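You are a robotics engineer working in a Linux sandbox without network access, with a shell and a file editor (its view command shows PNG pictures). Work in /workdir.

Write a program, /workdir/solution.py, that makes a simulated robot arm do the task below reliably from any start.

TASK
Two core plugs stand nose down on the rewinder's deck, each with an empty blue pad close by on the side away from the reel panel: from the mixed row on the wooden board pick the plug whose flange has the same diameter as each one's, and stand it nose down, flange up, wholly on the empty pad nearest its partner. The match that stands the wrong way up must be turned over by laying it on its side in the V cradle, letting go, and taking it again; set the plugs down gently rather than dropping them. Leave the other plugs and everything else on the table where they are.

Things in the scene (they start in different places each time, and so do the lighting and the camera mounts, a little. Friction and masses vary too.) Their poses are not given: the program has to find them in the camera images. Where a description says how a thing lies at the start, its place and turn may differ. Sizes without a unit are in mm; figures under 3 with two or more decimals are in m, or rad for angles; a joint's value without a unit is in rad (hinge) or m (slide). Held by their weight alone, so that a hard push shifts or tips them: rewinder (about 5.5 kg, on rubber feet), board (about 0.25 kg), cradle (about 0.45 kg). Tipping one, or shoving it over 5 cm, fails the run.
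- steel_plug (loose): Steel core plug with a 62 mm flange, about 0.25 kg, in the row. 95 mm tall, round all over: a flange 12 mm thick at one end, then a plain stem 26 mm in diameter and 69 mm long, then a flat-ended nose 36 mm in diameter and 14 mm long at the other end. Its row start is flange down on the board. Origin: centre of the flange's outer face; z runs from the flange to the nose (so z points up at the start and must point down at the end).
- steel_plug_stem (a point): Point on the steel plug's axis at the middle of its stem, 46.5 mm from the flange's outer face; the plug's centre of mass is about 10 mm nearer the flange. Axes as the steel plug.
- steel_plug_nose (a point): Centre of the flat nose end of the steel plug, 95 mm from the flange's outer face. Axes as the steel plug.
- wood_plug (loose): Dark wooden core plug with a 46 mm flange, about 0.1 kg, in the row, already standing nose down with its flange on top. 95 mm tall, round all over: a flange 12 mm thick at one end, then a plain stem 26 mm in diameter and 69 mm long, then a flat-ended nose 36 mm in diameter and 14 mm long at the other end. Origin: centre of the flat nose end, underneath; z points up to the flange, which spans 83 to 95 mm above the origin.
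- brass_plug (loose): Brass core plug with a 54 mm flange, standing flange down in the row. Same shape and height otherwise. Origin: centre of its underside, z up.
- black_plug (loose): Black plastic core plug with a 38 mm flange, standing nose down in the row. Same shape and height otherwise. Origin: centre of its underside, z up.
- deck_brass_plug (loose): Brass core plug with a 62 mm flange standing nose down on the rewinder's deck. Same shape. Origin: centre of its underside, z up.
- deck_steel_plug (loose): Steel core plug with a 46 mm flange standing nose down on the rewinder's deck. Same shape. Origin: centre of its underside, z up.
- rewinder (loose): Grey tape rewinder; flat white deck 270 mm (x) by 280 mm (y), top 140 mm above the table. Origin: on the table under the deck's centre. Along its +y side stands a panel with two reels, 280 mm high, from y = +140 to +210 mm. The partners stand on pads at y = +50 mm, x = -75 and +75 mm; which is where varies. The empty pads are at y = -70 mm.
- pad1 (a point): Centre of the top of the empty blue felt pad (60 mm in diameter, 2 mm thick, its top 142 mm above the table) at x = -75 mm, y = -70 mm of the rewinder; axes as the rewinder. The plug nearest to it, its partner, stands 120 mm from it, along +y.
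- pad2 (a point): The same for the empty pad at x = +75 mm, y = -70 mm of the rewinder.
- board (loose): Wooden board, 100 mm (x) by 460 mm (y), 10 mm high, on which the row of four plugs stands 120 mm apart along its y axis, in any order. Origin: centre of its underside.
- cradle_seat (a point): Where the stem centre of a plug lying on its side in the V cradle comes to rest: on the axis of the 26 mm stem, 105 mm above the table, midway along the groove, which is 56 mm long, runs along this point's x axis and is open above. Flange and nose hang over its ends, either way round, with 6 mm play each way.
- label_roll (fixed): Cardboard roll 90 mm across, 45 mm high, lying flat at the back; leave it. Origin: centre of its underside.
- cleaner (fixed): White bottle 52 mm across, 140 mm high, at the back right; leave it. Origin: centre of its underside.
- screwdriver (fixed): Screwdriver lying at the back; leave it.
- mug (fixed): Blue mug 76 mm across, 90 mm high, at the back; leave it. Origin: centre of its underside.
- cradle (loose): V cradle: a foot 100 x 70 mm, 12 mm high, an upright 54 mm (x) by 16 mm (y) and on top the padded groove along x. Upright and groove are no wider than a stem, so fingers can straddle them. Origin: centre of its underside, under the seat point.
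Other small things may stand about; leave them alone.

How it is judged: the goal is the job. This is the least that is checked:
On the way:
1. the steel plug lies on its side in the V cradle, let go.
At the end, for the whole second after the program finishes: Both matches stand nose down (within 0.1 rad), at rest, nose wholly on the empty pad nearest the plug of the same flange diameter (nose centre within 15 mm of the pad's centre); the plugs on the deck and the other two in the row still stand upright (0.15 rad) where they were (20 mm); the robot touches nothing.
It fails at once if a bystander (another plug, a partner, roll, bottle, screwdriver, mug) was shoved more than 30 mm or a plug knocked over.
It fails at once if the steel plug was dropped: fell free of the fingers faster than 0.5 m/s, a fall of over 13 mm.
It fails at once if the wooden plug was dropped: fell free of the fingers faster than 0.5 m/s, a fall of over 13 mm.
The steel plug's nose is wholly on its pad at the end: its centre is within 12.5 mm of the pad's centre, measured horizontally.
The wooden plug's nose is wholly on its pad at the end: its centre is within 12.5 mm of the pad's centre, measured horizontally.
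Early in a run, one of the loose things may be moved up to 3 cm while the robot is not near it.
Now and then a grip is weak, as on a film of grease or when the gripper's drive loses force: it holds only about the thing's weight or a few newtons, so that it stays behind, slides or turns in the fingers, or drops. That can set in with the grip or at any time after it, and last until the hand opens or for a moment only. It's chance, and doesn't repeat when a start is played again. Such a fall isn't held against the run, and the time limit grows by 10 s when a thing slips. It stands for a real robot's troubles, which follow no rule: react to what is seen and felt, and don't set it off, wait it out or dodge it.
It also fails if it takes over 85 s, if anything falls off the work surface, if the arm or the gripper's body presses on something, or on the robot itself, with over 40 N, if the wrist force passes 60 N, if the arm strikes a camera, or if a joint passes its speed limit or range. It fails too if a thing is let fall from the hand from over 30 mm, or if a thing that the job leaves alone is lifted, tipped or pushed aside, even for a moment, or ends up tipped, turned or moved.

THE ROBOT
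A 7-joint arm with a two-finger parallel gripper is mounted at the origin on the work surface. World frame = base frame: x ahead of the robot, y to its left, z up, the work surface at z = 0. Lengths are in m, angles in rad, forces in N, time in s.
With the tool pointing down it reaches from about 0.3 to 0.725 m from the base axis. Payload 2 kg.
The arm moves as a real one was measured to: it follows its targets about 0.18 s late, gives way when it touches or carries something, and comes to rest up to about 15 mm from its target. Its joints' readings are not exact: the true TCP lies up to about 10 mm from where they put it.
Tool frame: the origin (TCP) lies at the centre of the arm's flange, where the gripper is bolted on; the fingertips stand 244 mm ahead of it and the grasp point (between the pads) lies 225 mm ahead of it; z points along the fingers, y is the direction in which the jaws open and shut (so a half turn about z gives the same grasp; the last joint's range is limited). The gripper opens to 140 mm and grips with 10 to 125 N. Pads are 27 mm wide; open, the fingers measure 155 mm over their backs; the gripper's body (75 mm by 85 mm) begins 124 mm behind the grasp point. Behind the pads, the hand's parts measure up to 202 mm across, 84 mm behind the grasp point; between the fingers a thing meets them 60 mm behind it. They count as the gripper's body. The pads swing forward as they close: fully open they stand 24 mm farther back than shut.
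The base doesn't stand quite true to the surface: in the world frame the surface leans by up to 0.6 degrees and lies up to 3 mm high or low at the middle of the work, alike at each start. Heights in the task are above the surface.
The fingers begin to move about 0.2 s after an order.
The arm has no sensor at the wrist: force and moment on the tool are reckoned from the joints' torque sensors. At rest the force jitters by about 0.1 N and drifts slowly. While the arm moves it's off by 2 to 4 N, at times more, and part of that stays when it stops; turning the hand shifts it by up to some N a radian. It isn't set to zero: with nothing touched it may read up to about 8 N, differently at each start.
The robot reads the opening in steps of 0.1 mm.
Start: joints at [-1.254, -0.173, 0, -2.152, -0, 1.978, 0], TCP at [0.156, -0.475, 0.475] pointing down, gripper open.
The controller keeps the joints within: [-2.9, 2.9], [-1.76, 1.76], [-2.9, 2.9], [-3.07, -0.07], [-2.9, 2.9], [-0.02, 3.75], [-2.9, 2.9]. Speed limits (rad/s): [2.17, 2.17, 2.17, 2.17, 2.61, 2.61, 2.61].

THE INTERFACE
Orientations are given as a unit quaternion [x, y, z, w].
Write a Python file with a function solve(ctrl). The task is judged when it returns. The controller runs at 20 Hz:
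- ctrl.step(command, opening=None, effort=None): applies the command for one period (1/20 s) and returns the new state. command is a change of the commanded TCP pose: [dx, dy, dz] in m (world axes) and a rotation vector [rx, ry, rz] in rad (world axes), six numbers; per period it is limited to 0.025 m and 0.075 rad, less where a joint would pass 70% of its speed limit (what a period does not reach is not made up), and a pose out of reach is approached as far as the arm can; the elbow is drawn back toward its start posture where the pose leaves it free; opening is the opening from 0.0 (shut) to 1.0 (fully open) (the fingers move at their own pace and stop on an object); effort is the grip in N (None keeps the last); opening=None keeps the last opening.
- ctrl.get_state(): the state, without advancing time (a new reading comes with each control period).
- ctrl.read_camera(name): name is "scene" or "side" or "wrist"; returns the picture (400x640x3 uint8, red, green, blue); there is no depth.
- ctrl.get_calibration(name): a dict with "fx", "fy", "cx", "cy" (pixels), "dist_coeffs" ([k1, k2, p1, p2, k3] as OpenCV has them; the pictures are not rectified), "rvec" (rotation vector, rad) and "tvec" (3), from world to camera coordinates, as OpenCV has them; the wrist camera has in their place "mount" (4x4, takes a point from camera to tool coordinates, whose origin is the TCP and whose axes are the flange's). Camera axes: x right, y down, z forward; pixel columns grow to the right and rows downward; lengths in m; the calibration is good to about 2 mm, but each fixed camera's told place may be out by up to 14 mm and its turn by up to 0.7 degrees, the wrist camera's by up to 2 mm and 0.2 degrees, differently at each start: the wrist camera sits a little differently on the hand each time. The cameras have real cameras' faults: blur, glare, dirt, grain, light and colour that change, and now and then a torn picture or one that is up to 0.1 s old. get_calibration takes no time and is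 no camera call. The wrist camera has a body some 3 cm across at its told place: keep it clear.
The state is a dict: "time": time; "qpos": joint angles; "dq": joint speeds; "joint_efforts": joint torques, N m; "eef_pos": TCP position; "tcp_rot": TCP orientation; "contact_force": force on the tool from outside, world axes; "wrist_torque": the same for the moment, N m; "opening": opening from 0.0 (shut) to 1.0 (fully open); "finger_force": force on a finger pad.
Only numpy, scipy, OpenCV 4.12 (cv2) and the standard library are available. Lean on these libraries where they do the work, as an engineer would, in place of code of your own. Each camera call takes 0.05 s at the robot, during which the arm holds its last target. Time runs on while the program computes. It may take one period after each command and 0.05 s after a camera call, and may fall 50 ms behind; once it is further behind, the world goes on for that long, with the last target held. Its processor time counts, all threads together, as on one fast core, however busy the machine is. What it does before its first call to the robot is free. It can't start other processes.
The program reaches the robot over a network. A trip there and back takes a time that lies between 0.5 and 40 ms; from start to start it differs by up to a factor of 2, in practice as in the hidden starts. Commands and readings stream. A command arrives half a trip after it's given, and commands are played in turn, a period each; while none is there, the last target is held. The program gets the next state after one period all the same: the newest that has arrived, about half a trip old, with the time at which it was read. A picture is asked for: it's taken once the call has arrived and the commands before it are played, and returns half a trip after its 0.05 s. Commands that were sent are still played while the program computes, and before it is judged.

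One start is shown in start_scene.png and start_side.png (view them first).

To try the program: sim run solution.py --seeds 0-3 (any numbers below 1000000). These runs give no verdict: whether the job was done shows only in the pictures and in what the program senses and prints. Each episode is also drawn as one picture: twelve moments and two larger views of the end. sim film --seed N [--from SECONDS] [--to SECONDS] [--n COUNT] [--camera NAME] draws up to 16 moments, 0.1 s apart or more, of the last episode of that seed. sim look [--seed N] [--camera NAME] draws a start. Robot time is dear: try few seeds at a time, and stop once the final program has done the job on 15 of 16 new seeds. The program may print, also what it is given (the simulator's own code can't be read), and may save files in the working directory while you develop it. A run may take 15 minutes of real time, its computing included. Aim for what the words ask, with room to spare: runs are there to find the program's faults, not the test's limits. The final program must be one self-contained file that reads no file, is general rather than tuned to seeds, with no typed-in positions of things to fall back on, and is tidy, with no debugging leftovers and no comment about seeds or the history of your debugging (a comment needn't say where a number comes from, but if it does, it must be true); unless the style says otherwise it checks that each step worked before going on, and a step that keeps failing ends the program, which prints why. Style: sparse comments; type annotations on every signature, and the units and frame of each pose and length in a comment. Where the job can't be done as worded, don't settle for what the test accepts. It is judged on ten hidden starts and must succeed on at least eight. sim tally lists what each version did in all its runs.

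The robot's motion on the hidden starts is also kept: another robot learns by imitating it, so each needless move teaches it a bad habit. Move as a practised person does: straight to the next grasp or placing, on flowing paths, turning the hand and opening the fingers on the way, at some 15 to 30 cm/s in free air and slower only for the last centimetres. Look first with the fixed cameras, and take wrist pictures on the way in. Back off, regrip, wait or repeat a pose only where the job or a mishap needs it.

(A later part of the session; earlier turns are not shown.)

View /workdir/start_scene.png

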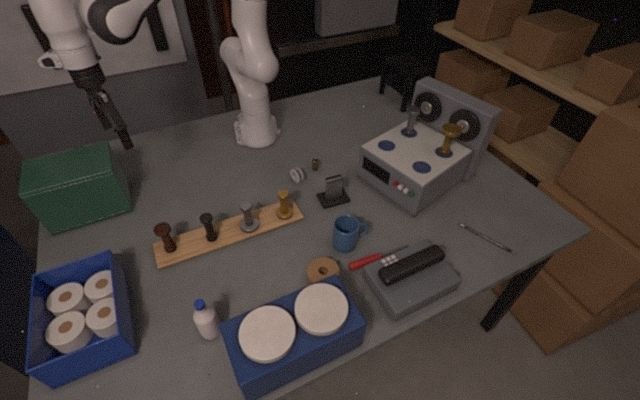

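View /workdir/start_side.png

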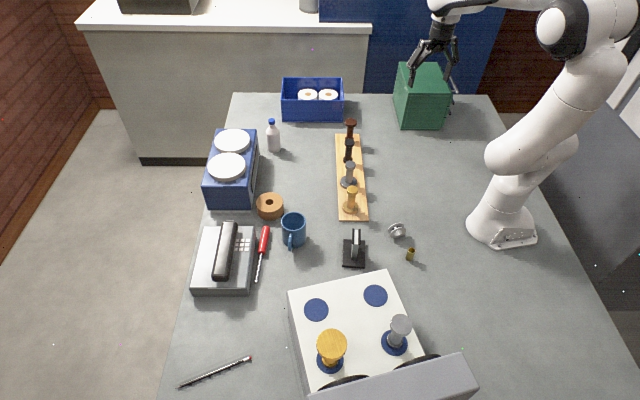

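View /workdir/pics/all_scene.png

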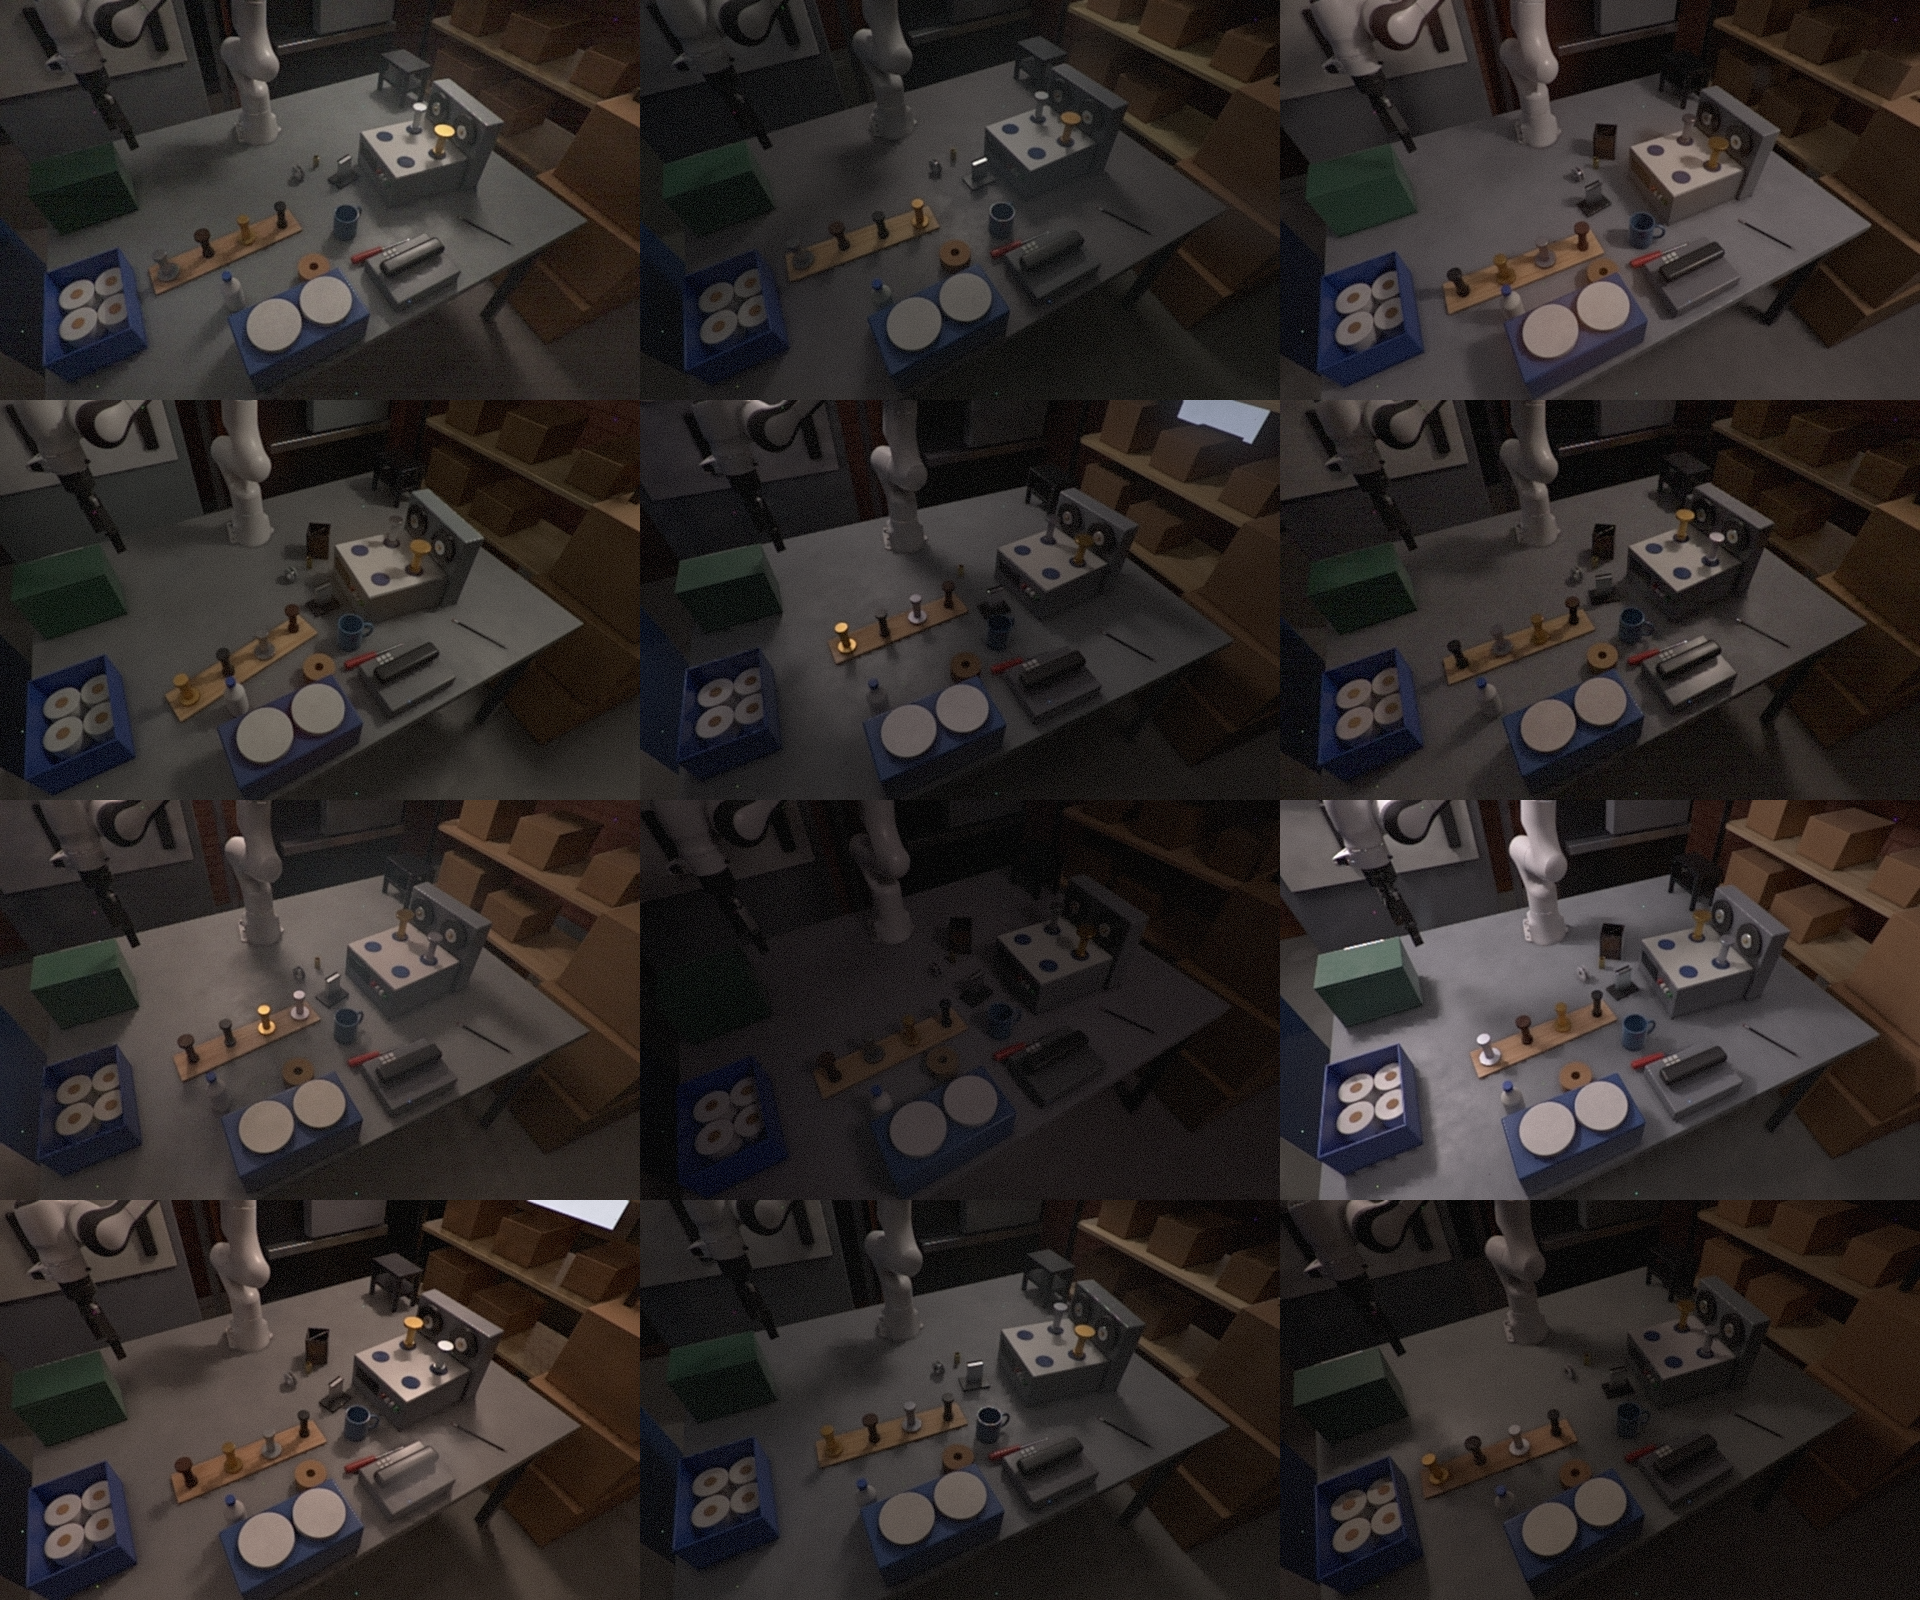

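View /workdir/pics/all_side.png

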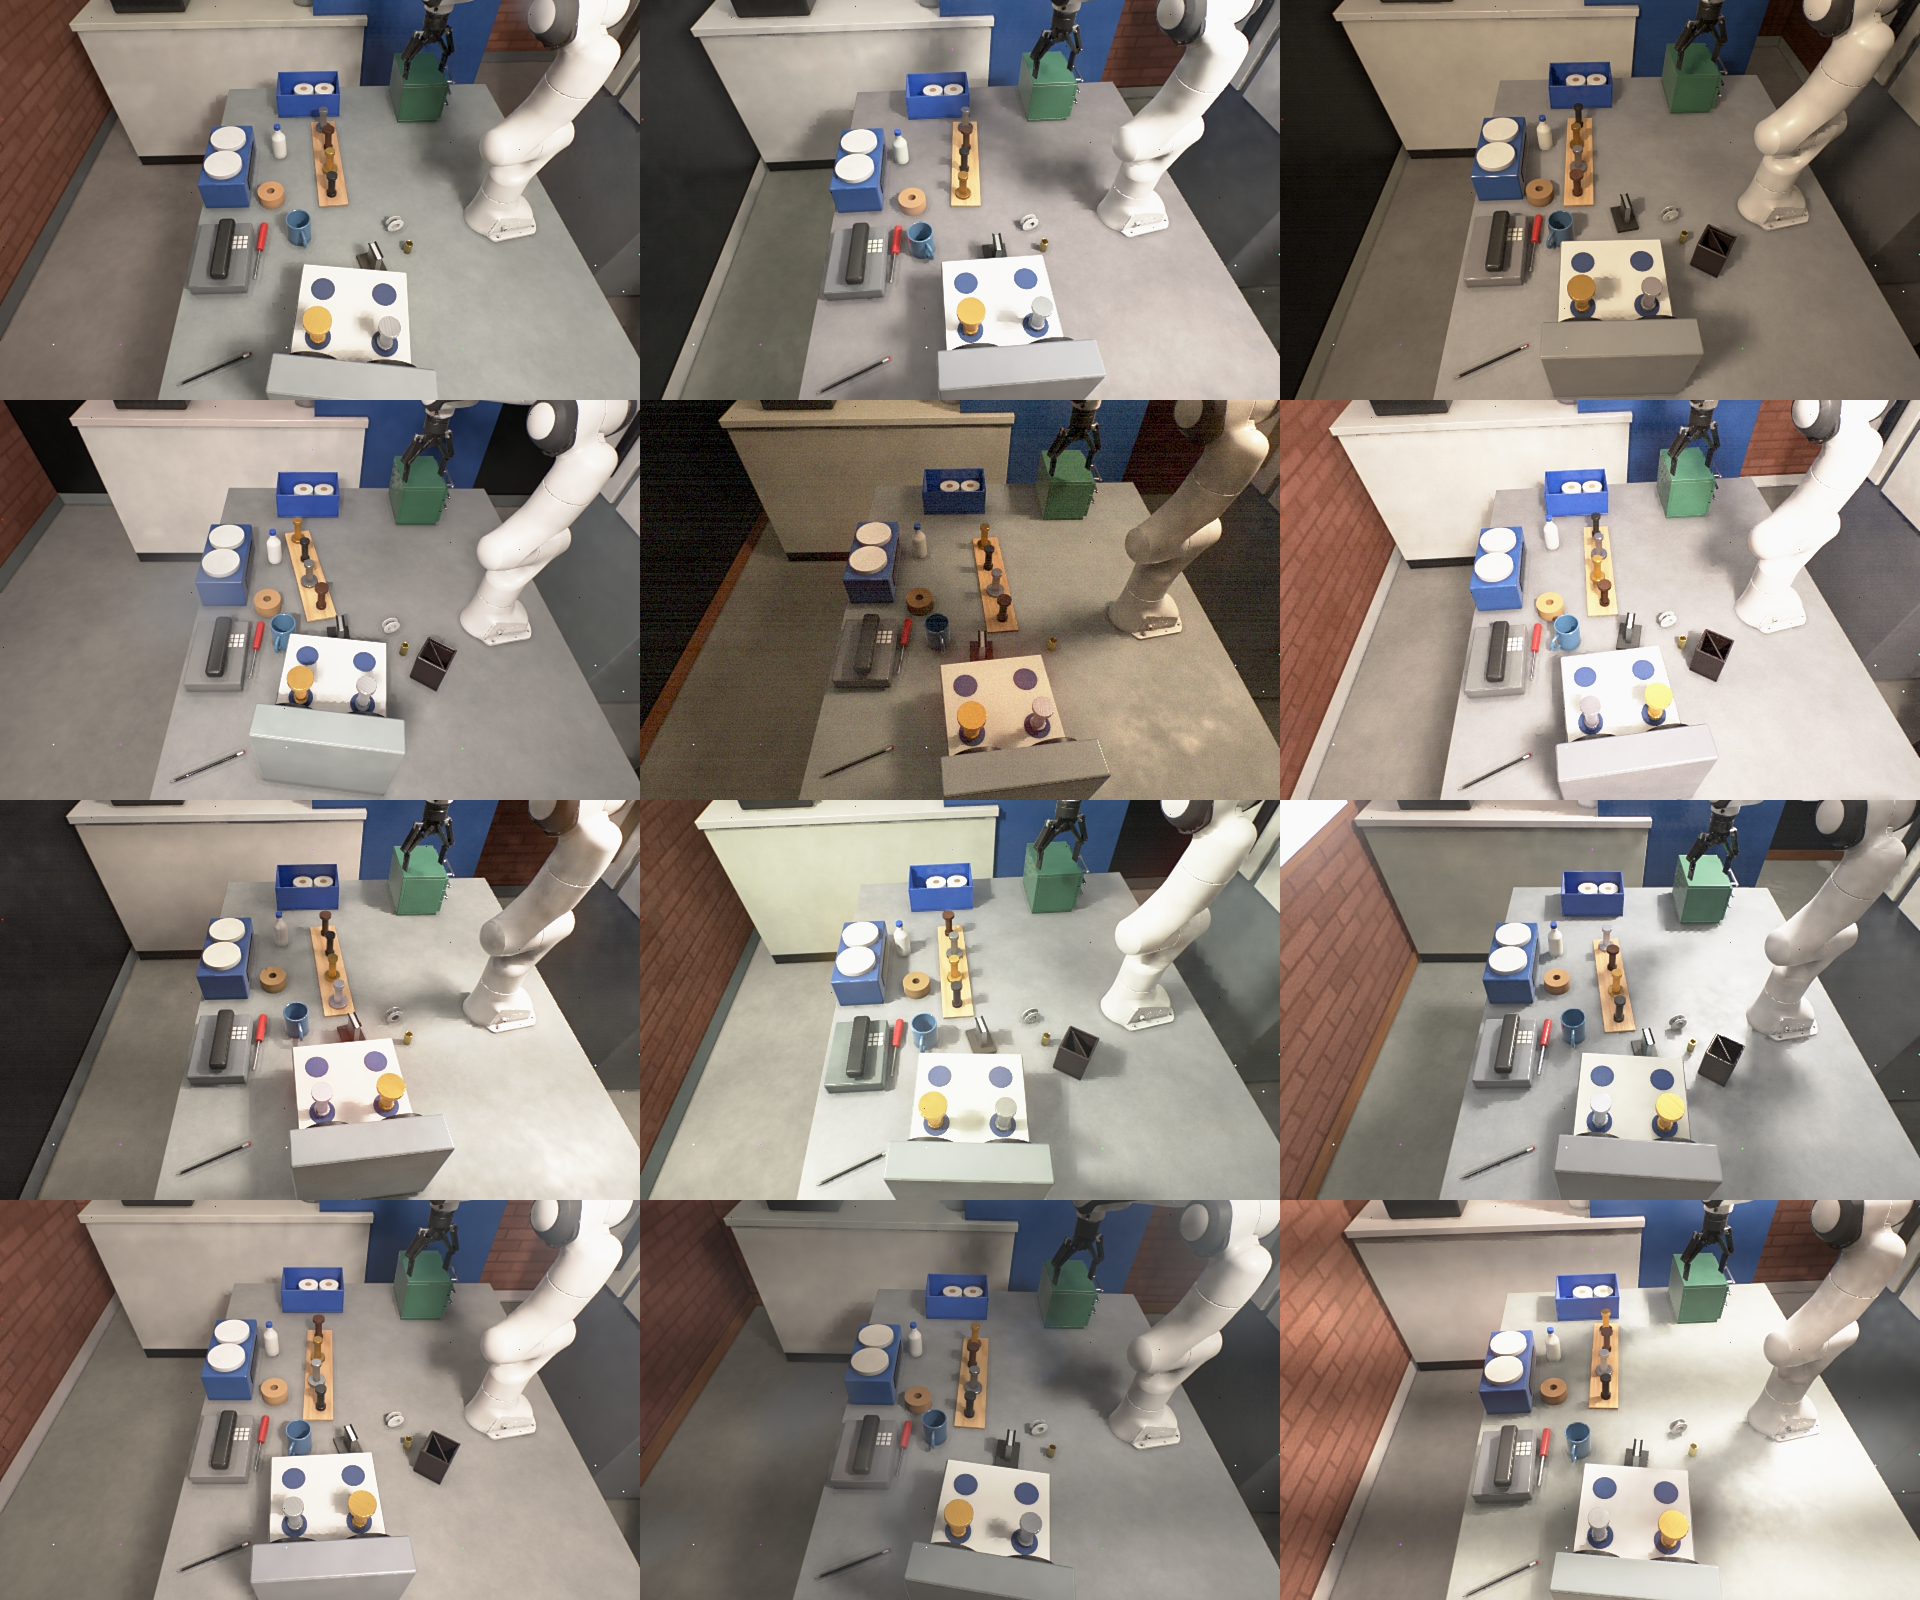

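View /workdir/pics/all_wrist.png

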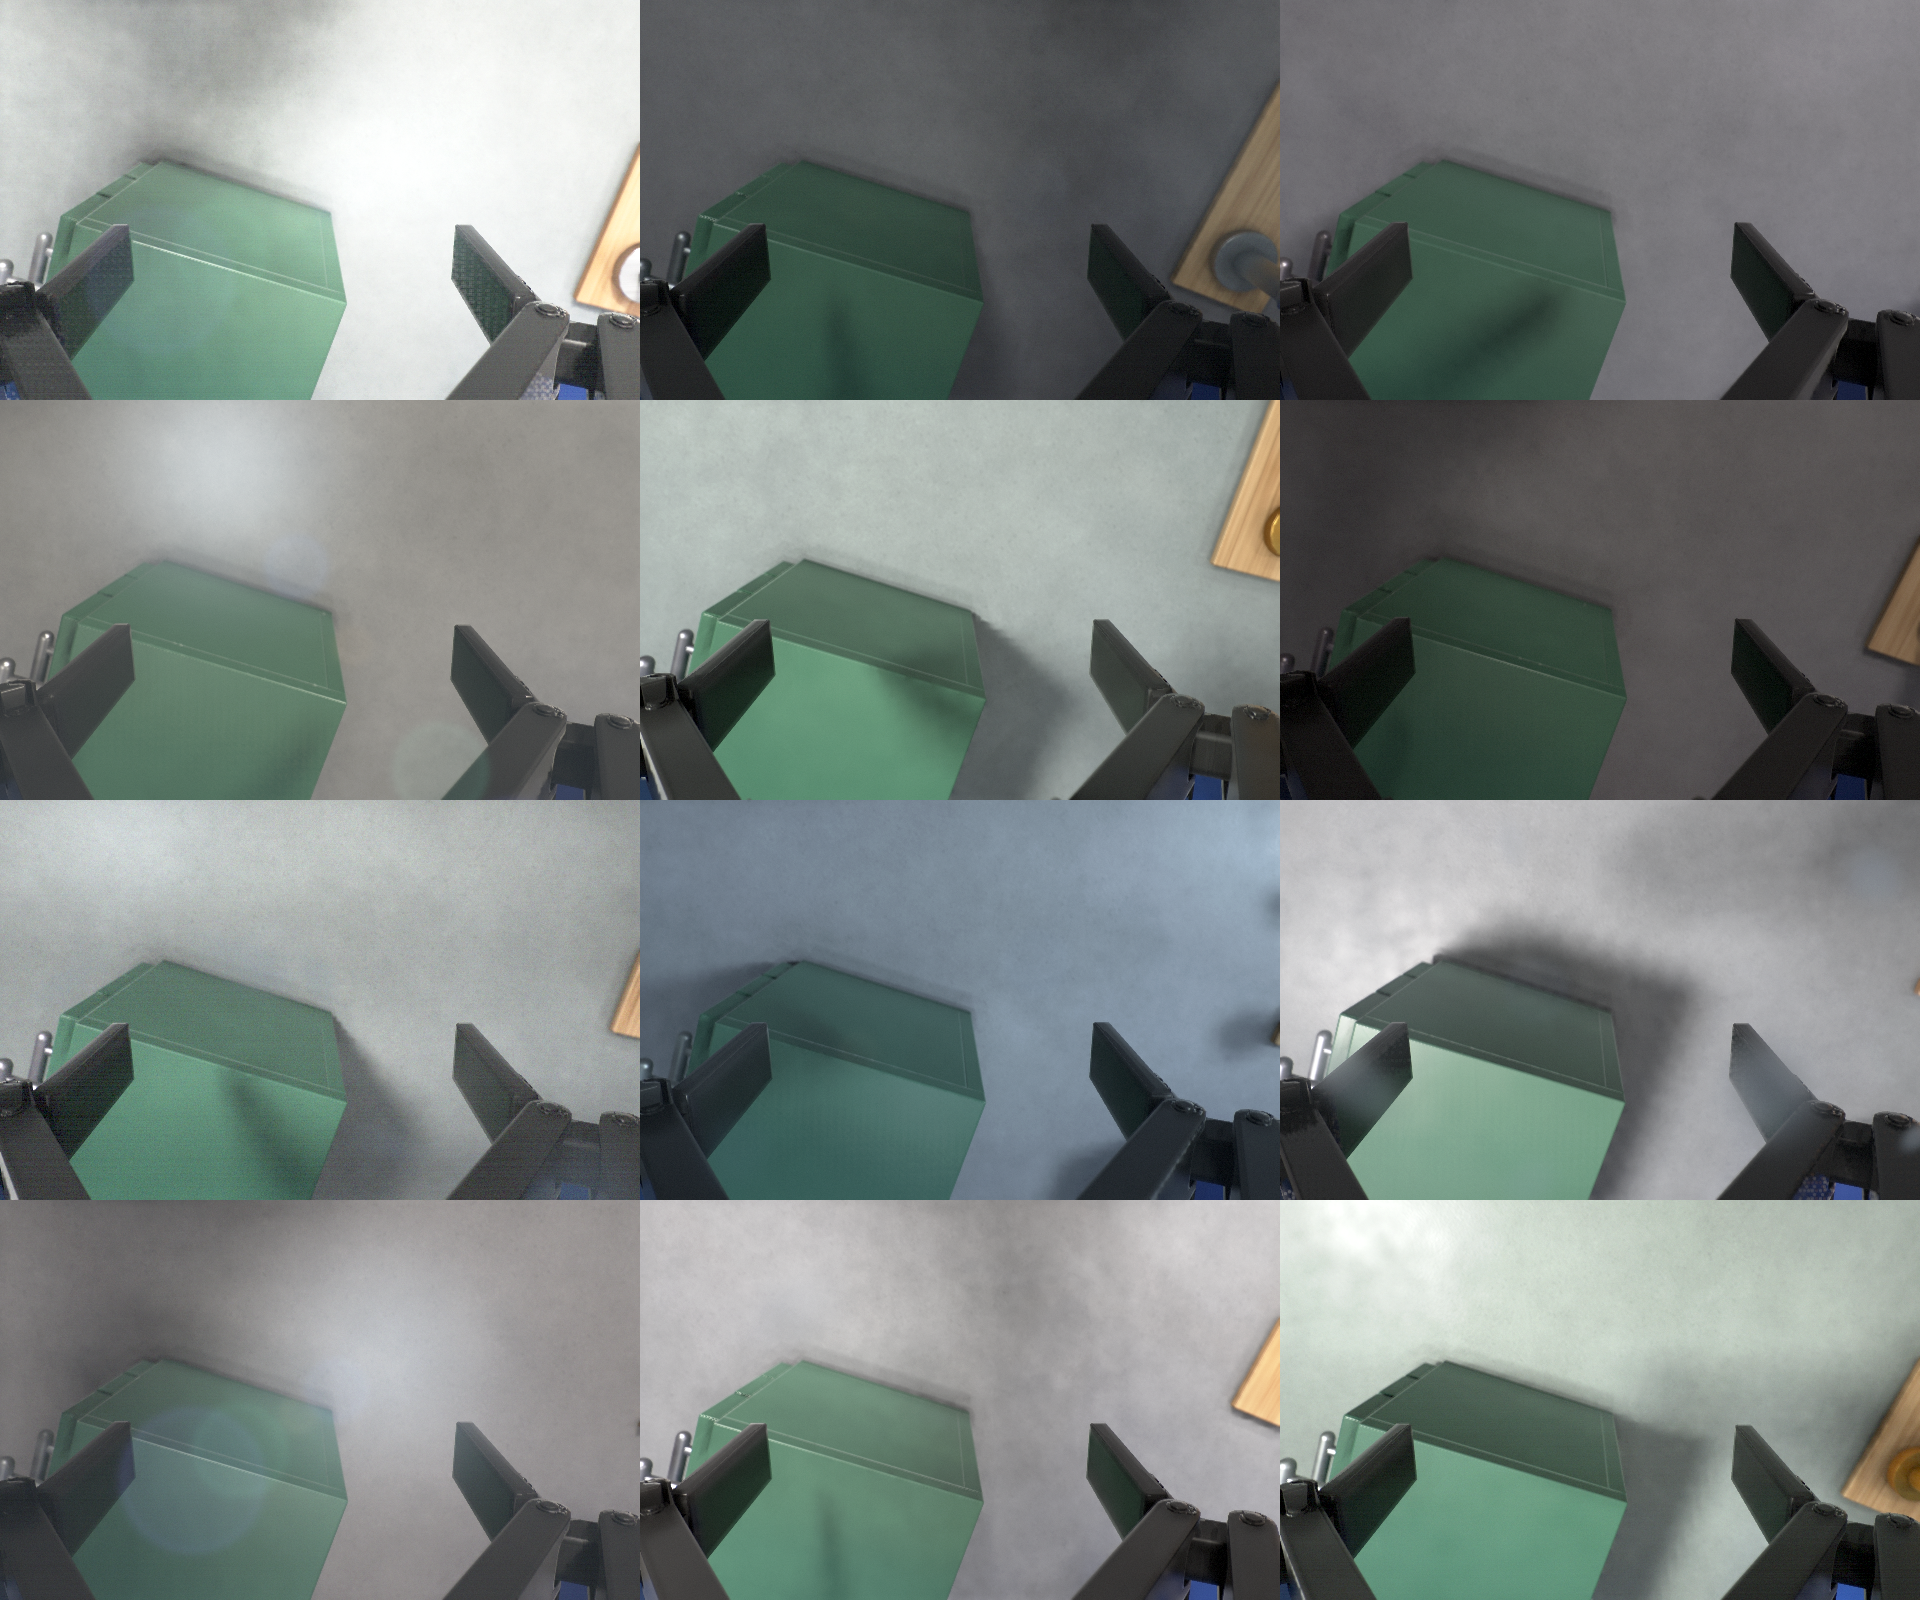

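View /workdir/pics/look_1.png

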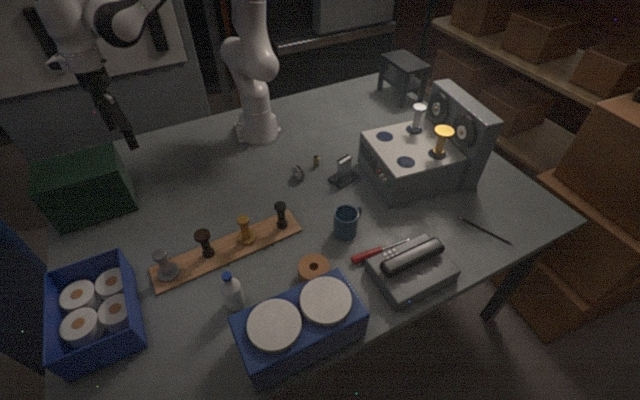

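```bash
cd /workdir; cat > m2.py <<'E'
import pickle,glob,cv2,numpy as np
D=[pickle.load(open(f,'rb')) for f in sorted(glob.glob('d/g*.pkl'))]
def top(d,n,z):
    c=d[n+'_c'];K=np.array([[c['fx'],0,c['cx']],[0,c['fy'],c['cy']],[0,0,1]])
    xs=np.arange(0.1,0.9,.002);ys=np.arange(-.7,.7,.002)
    Y,X=np.meshgrid(ys,xs);P=np.stack([X,Y,X*0+z],-1).reshape(-1,3)
    uv=cv2.projectPoints(P,c['rvec'],c['tvec'],K,c['dist_coeffs'])[0].reshape(*X.shape,2).astype('f4')
    im=np.mean(d[n],0);im=np.clip(im*110/im.mean()*(0.7 if n=='scene' else 1),0,255).astype('u1')
    o=cv2.remap(im,uv,None,cv2.INTER_CUBIC)
    for k in range(0,400,50): cv2.line(o,(0,k),(700,k),(0,255,0),1) if 0 else [cv2.circle(o,(j,k),1,(0,255,0),-1) for j in range(0,700,50)]
    return o
cv2.imwrite('pics/top.png',np.vstack([np.hstack([top(D[i],'scene',0.),top(D[i],'side',0),top(D[i],'side',.142)]) for i in (0,3,6,10)])[...,::-1])
cr=[]
for d in D:
    im=np.mean(d['scene'],0);im=np.clip(im*70/im.mean(),0,255).astype('u1')
    cr.append(cv2.resize(im[130:240,280:390],None,fx=3,fy=3,interpolation=cv2.INTER_CUBIC))
    cr.append(cv2.resize(d['side'][0][180:290,300:410],None,fx=3,fy=3,interpolation=cv2.INTER_CUBIC))
cv2.imwrite('pics/cr.png',np.vstack([np.hstack(cr[i:i+6]) for i in range(0,24,6)])[...,::-1])
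E
python3 m2.py
```

View /workdir/pics/top.png

View /workdir/pics/cr.png

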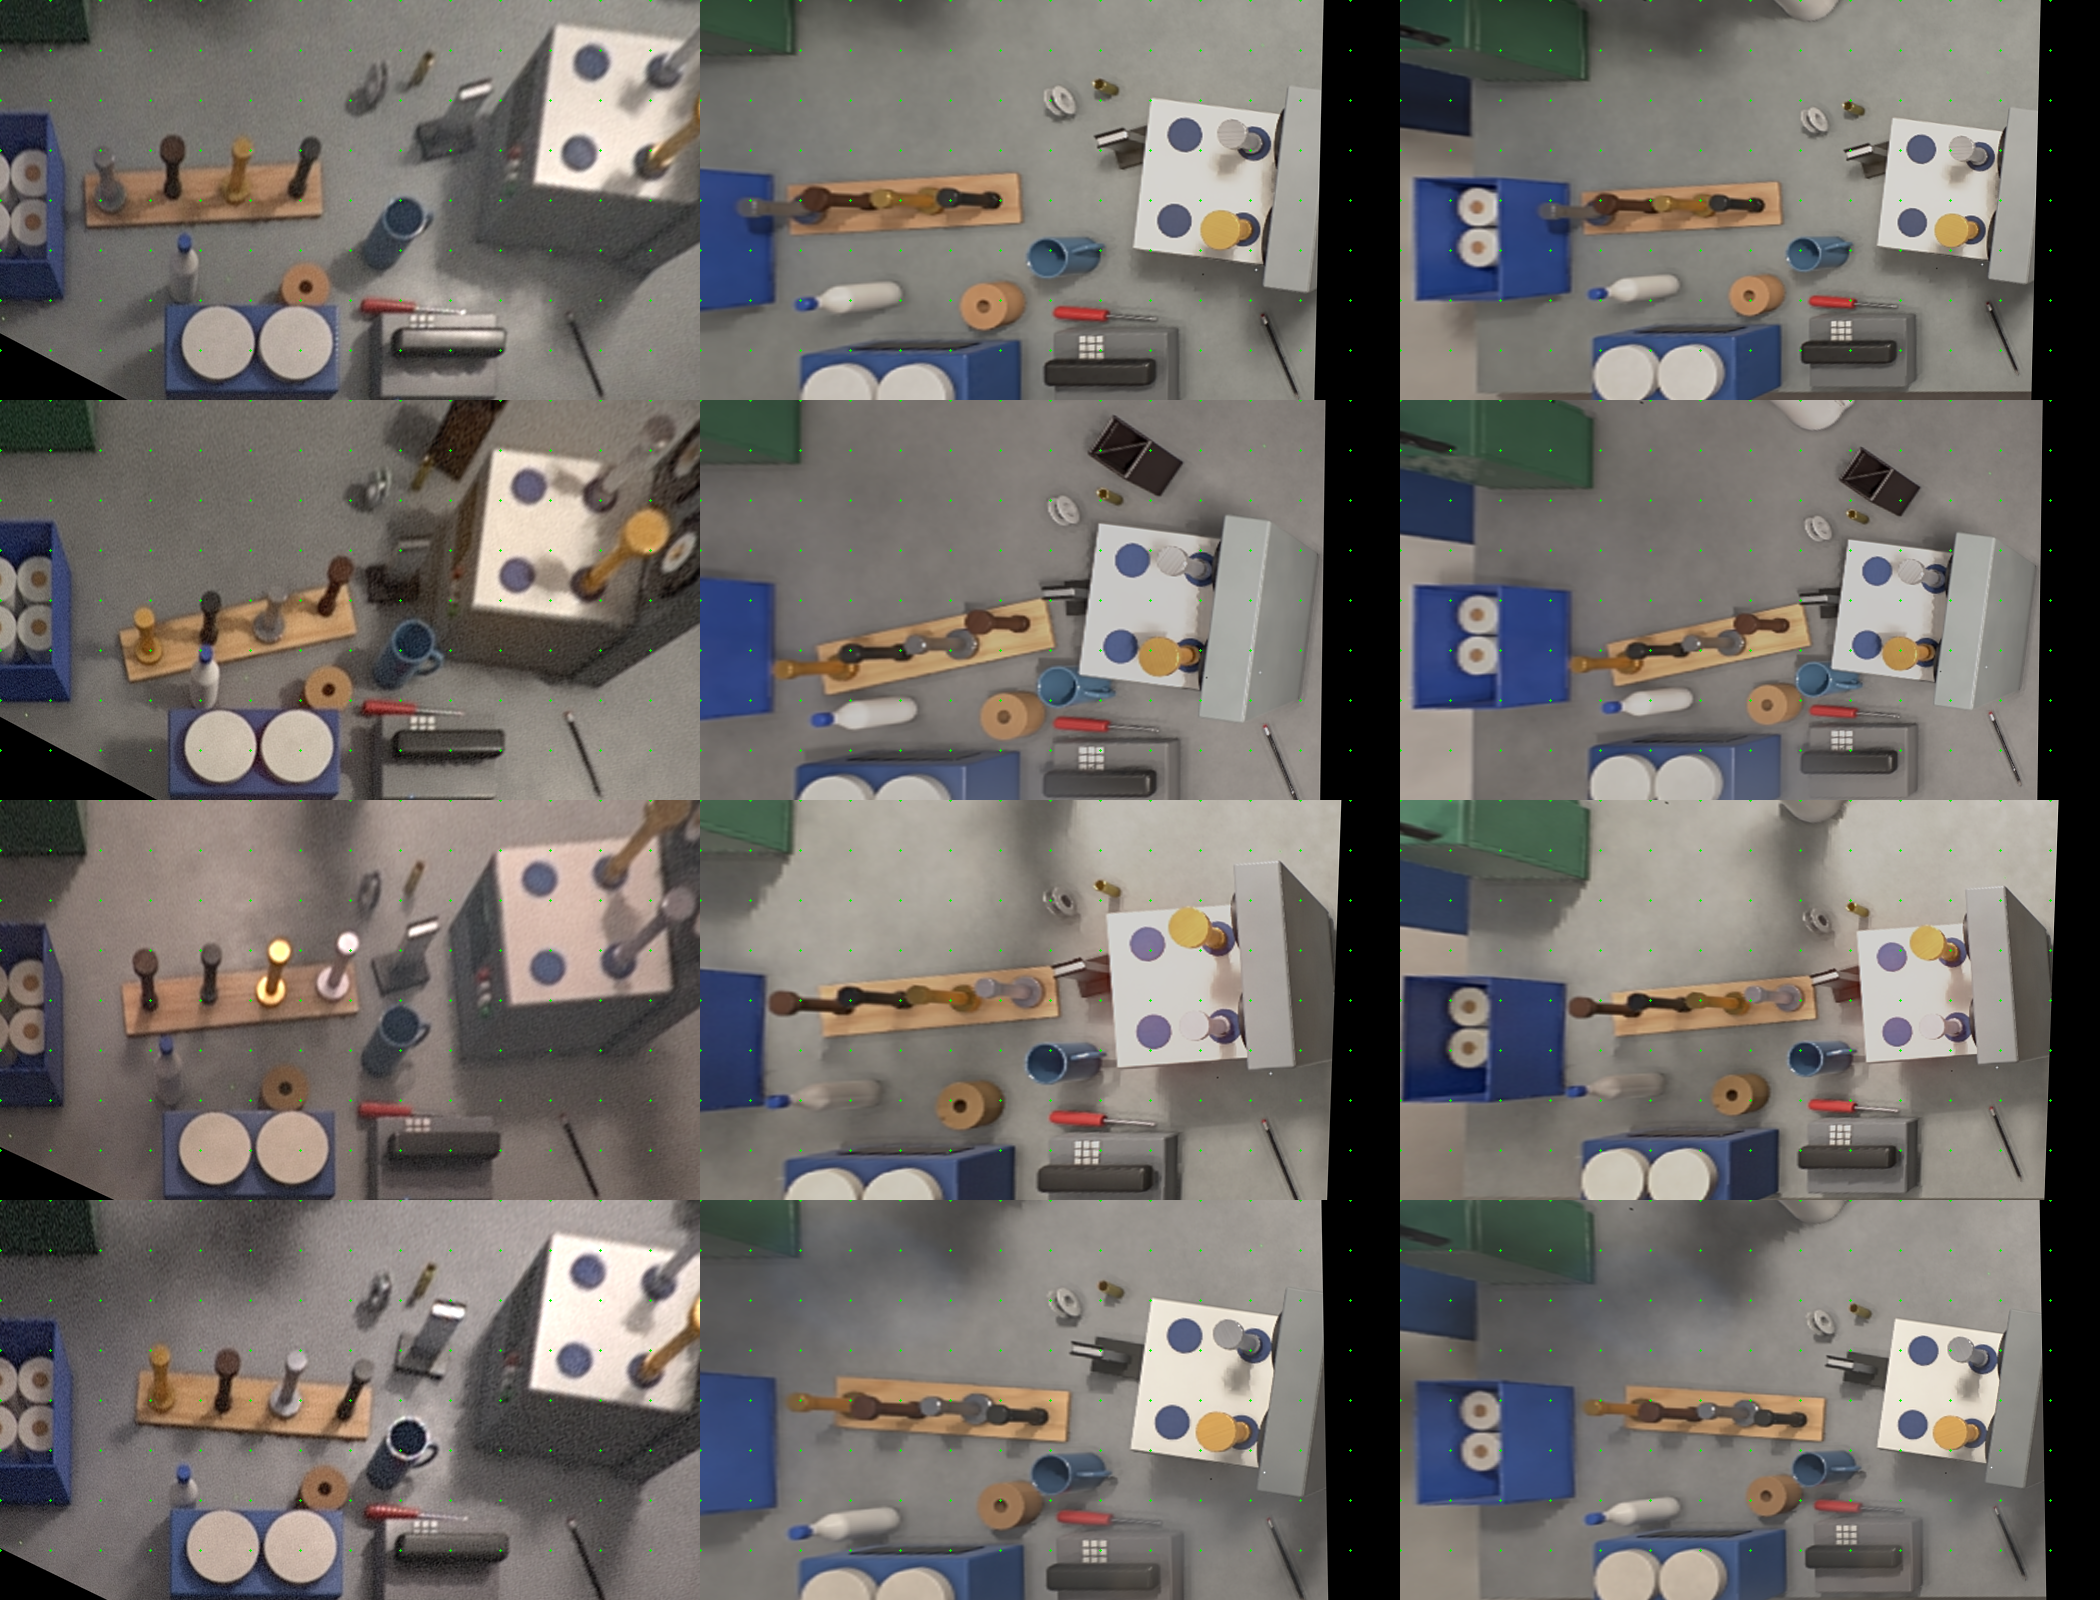

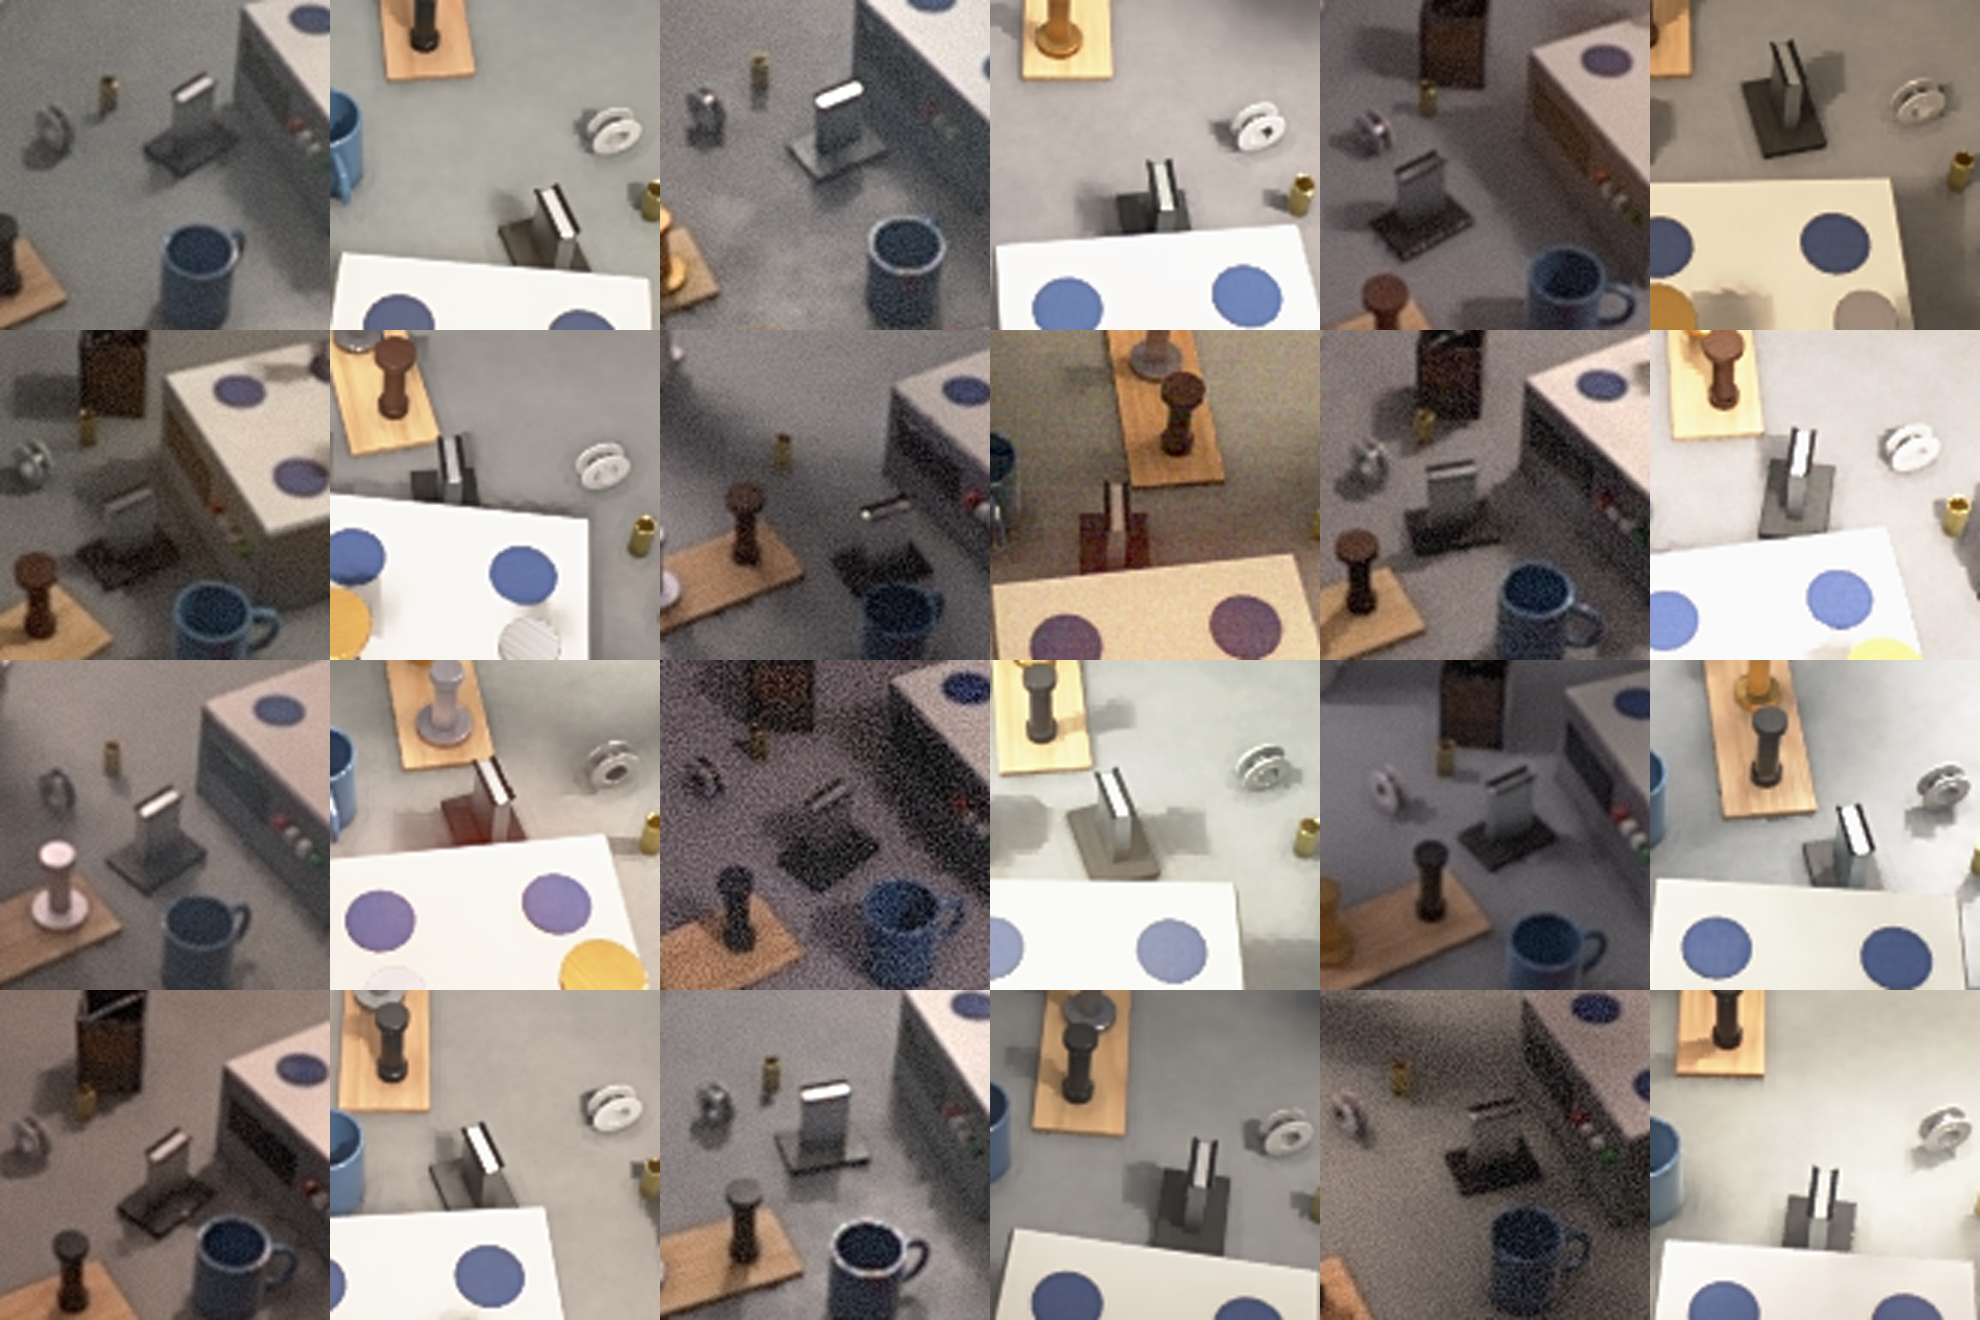

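```bash
cd /workdir; cat > kin.py <<'E'
import numpy as np
from scipy.spatial.transform import Rotation as Rot, Slerp
DH=[(0,.333,0),(0,0,-np.pi/2),(0,.316,np.pi/2),(.0825,0,np.pi/2),(-.0825,.384,-np.pi/2),(0,0,np.pi/2),(.088,.107,np.pi/2)]
Q0=np.array([-1.254,-.173,0,-2.152,0,1.978,0])
def fk(q):
    T=np.eye(4);F=[]
    for (a,d,al),t in zip(DH,q):
        c,s,ca,sa=np.cos(t),np.sin(t),np.cos(al),np.sin(al)
        T=T@np.array([[c,-s,0,a],[s*ca,c*ca,-sa,-d*sa],[s*sa,c*sa,ca,d*ca],[0,0,0,1]]);F.append(T)
    J=np.array([np.r_[np.cross(f[:3,2],T[:3,3]-f[:3,3]),f[:3,2]] for f in F]).T
    return T,J,F
def go(q,g,R):
    T=fk(q)[0];g0=T[:3,3]+.225*T[:3,2];sl=Slerp([0,1],Rot.from_matrix([T[:3,:3],R]));Q=[]
    for s in np.r_[np.linspace(0,1,60),np.ones(10)]:
        Rs=sl(s).as_matrix();p=g0+(g-g0)*s-.225*Rs[:,2]
        for _ in range(2):
            T,J,_=fk(q);e=np.r_[p-T[:3,3],Rot.from_matrix(Rs@T[:3,:3].T).as_rotvec()]
            Ji=np.linalg.pinv(J);q=q+Ji@e+.03*(np.eye(7)-Ji@J)@(Q0-q)
        Q.append(q)
    return q,np.array(Q)
def tool(yaw,tilt):
    return (Rot.from_euler('z',yaw,degrees=True)*Rot.from_euler('y',-tilt,degrees=True)*Rot.from_euler('x',180,degrees=True)).as_matrix()
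if __name__=='__main__':
    np.set_printoptions(precision=2,suppress=True,linewidth=150)
    print(fk(Q0)[0])
    for pl,cr,cy,pad in [((.48,-.48),(.38,.18),-70,(.4,.34)),((.47,-.04),(.48,.08),-110,(.58,.28)),((.6,-.42),(.38,.08),-110,(.4,.26)),((.55,-.04),(.48,.18),-70,(.58,.36))]:
        q=Q0;print()
        for n,g,R in [('pick',[*pl,.053],tool(-15,45)),('up',[*pl,.2],tool(-15,45)),('lay',[*cr,.105],tool(cy,-45)),('regr',[*cr,.105],tool(cy,32)),('place',[*pad,.184],tool(-90,-58)),('wood',[*pl,.08],tool(-30,0)),('wp',[*pad,.21],tool(-30,0))]:
            q,Q=go(q,np.array(g),R);print(n,q,'travel',np.abs(np.diff(Q,axis=0)).sum(0),'elbow',fk(q)[2][3][:3,3])
E
python3 kin.py
```

```text
[[ 0.31 -0.95 -0.    0.16]
 [-0.95 -0.31  0.   -0.48]
 [-0.    0.   -1.    0.47]
 [ 0.    0.    0.    1.  ]]

pick [-1.01  0.38  0.15 -2.17  1.75  2.76 -2.26] travel [0.45 0.6  0.39 0.61 1.75 1.01 2.28] elbow [ 0.11 -0.16  0.6 ]
up [-1.1   0.07  0.23 -2.25  1.26  2.72 -1.69] travel [0.13 0.31 0.12 0.09 0.5  0.05 0.57] elbow [ 0.06 -0.08  0.64]
lay [-0.64  0.05  0.61 -2.46  0.78  2.01  0.68] travel [0.45 0.68 0.39 0.36 1.22 0.8  2.37] elbow [ 0.09 -0.01  0.65]
regr [-0.77 -0.89  1.54 -2.45  0.43  2.15  1.59] travel [0.36 0.94 0.93 0.28 0.5  0.46 1.02] elbow [-0.12  0.23  0.53]
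place [-0.45 -0.17  0.7  -2.58  1.43  2.06  0.8 ] travel [0.34 0.72 0.85 0.13 1.   0.23 0.79] elbow [0.03 0.04 0.66]
wood [-0.96  0.53  0.2  -1.66 -0.12  2.18 -0.19] travel [0.52 0.7  0.5  0.92 1.56 0.44 0.99] elbow [ 0.15 -0.18  0.56]
wp [-0.56 -0.21  1.21 -2.14  0.22  2.05  1.06] travel [0.55 1.14 1.01 1.22 0.59 0.39 1.26] elbow [0.01 0.09 0.65]

pick [-0.31  0.3   0.48 -3.02  0.48  4.11 -0.08] travel [1.14 1.52 0.58 1.22 0.79 2.13 0.64] elbow [ 0.17 -0.01  0.61]
up [-0.33 -0.65  0.41 -3.12  0.06  3.27  0.3 ] travel [0.34 0.94 0.48 0.13 0.48 0.85 0.38] elbow [-0.11  0.07  0.63]
lay [-0.7  -0.02  0.48 -2.56  1.14  2.25  0.81] travel [0.49 0.63 0.15 0.57 1.08 1.02 0.52] elbow [ 0.07 -0.01  0.65]
regr [-0.03  0.33  0.48 -1.98 -0.54  1.79  2.62] travel [0.78 0.61 0.81 0.59 1.74 0.88 1.85] elbow [0.17 0.03 0.61]
place [-0.55  0.38  0.67 -2.04  0.99  2.14  0.99] travel [0.54 0.5  0.21 0.29 1.52 0.6  1.63] elbow [ 0.18 -0.05  0.6 ]
wood [-0.66 -0.04  0.58 -2.47  0.03  2.44  0.42] travel [0.11 0.42 0.14 0.47 0.96 0.48 0.58] elbow [0.07 0.   0.65]
wp [-0.07  0.34  0.6  -1.67 -0.21  1.95  1.1 ] travel [0.59 0.4  0.31 0.8  0.28 0.5  0.71] elbow [0.17 0.03 0.61]

pick [-0.69  0.48  0.09 -1.99  1.91  2.91 -2.21] travel [1.21 0.77 1.4  0.8  1.92 1.5  2.38] elbow [ 0.17 -0.13  0.57]
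up [-1.05  0.2   0.46 -2.14  1.15  2.96 -1.45] travel [0.46 0.29 0.48 0.15 0.76 0.1  0.75] elbow [ 0.1  -0.1   0.63]
lay [-0.71 -0.31  0.42 -2.84  1.19  2.12  0.72] travel [0.34 0.51 0.09 0.7  1.25 0.84 2.17] elbow [0.   0.04 0.66]
regr [-1.18 -0.95  1.58 -2.3   0.51  1.85  1.88] travel [0.61 0.64 1.19 0.54 0.89 0.6  1.31] elbow [-0.02  0.27  0.52]
place [-0.57 -0.19  0.59 -2.61  1.28  1.92  0.75] travel [0.62 0.77 0.99 0.33 0.76 0.35 1.13] elbow [0.03 0.03 0.66]
wood [-0.76  0.71  0.2  -1.36 -0.15  2.06 -0.01] travel [0.24 0.9  0.39 1.25 1.45 0.22 0.76] elbow [ 0.21 -0.17  0.52]
wp [-0.47 -0.39  0.97 -2.28  0.35  2.03  0.82] travel [0.33 1.1  0.77 1.16 0.5  0.42 0.86] elbow [-0.04  0.09  0.64]

pick [-0.27  0.35  0.43 -2.79  0.54  3.96 -0.2 ] travel [1.18 1.34 0.63 1.11 0.75 2.   0.57] elbow [ 0.18 -0.01  0.6 ]
up [-0.62 -0.36  0.72 -2.88  0.27  3.34  0.13] travel [0.41 0.72 0.46 0.09 0.69 0.62 0.54] elbow [-0.01  0.08  0.65]
lay [-0.59  0.34  0.58 -2.13  0.61  2.02  0.84] travel [0.16 0.77 0.15 0.75 0.35 1.32 0.71] elbow [ 0.17 -0.06  0.61]
regr [ 0.    0.22  0.66 -2.18 -0.75  2.01  2.34] travel [0.59 0.49 0.27 0.33 1.38 0.67 1.51] elbow [0.13 0.05 0.63]
place [-0.45  0.43  0.73 -2.01  1.02  2.28  1.05] travel [0.49 0.41 0.11 0.17 1.77 0.45 1.29] elbow [ 0.19 -0.03  0.6 ]
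wood [-0.54  0.2   0.48 -2.19 -0.13  2.36  0.54] travel [0.1  0.23 0.28 0.34 1.15 0.48 0.51] elbow [ 0.13 -0.04  0.63]
wp [ 0.15  0.47  0.52 -1.47 -0.24  1.88  1.21] travel [0.69 0.34 0.27 0.72 0.17 0.49 0.7 ] elbow [0.2  0.07 0.58]
```

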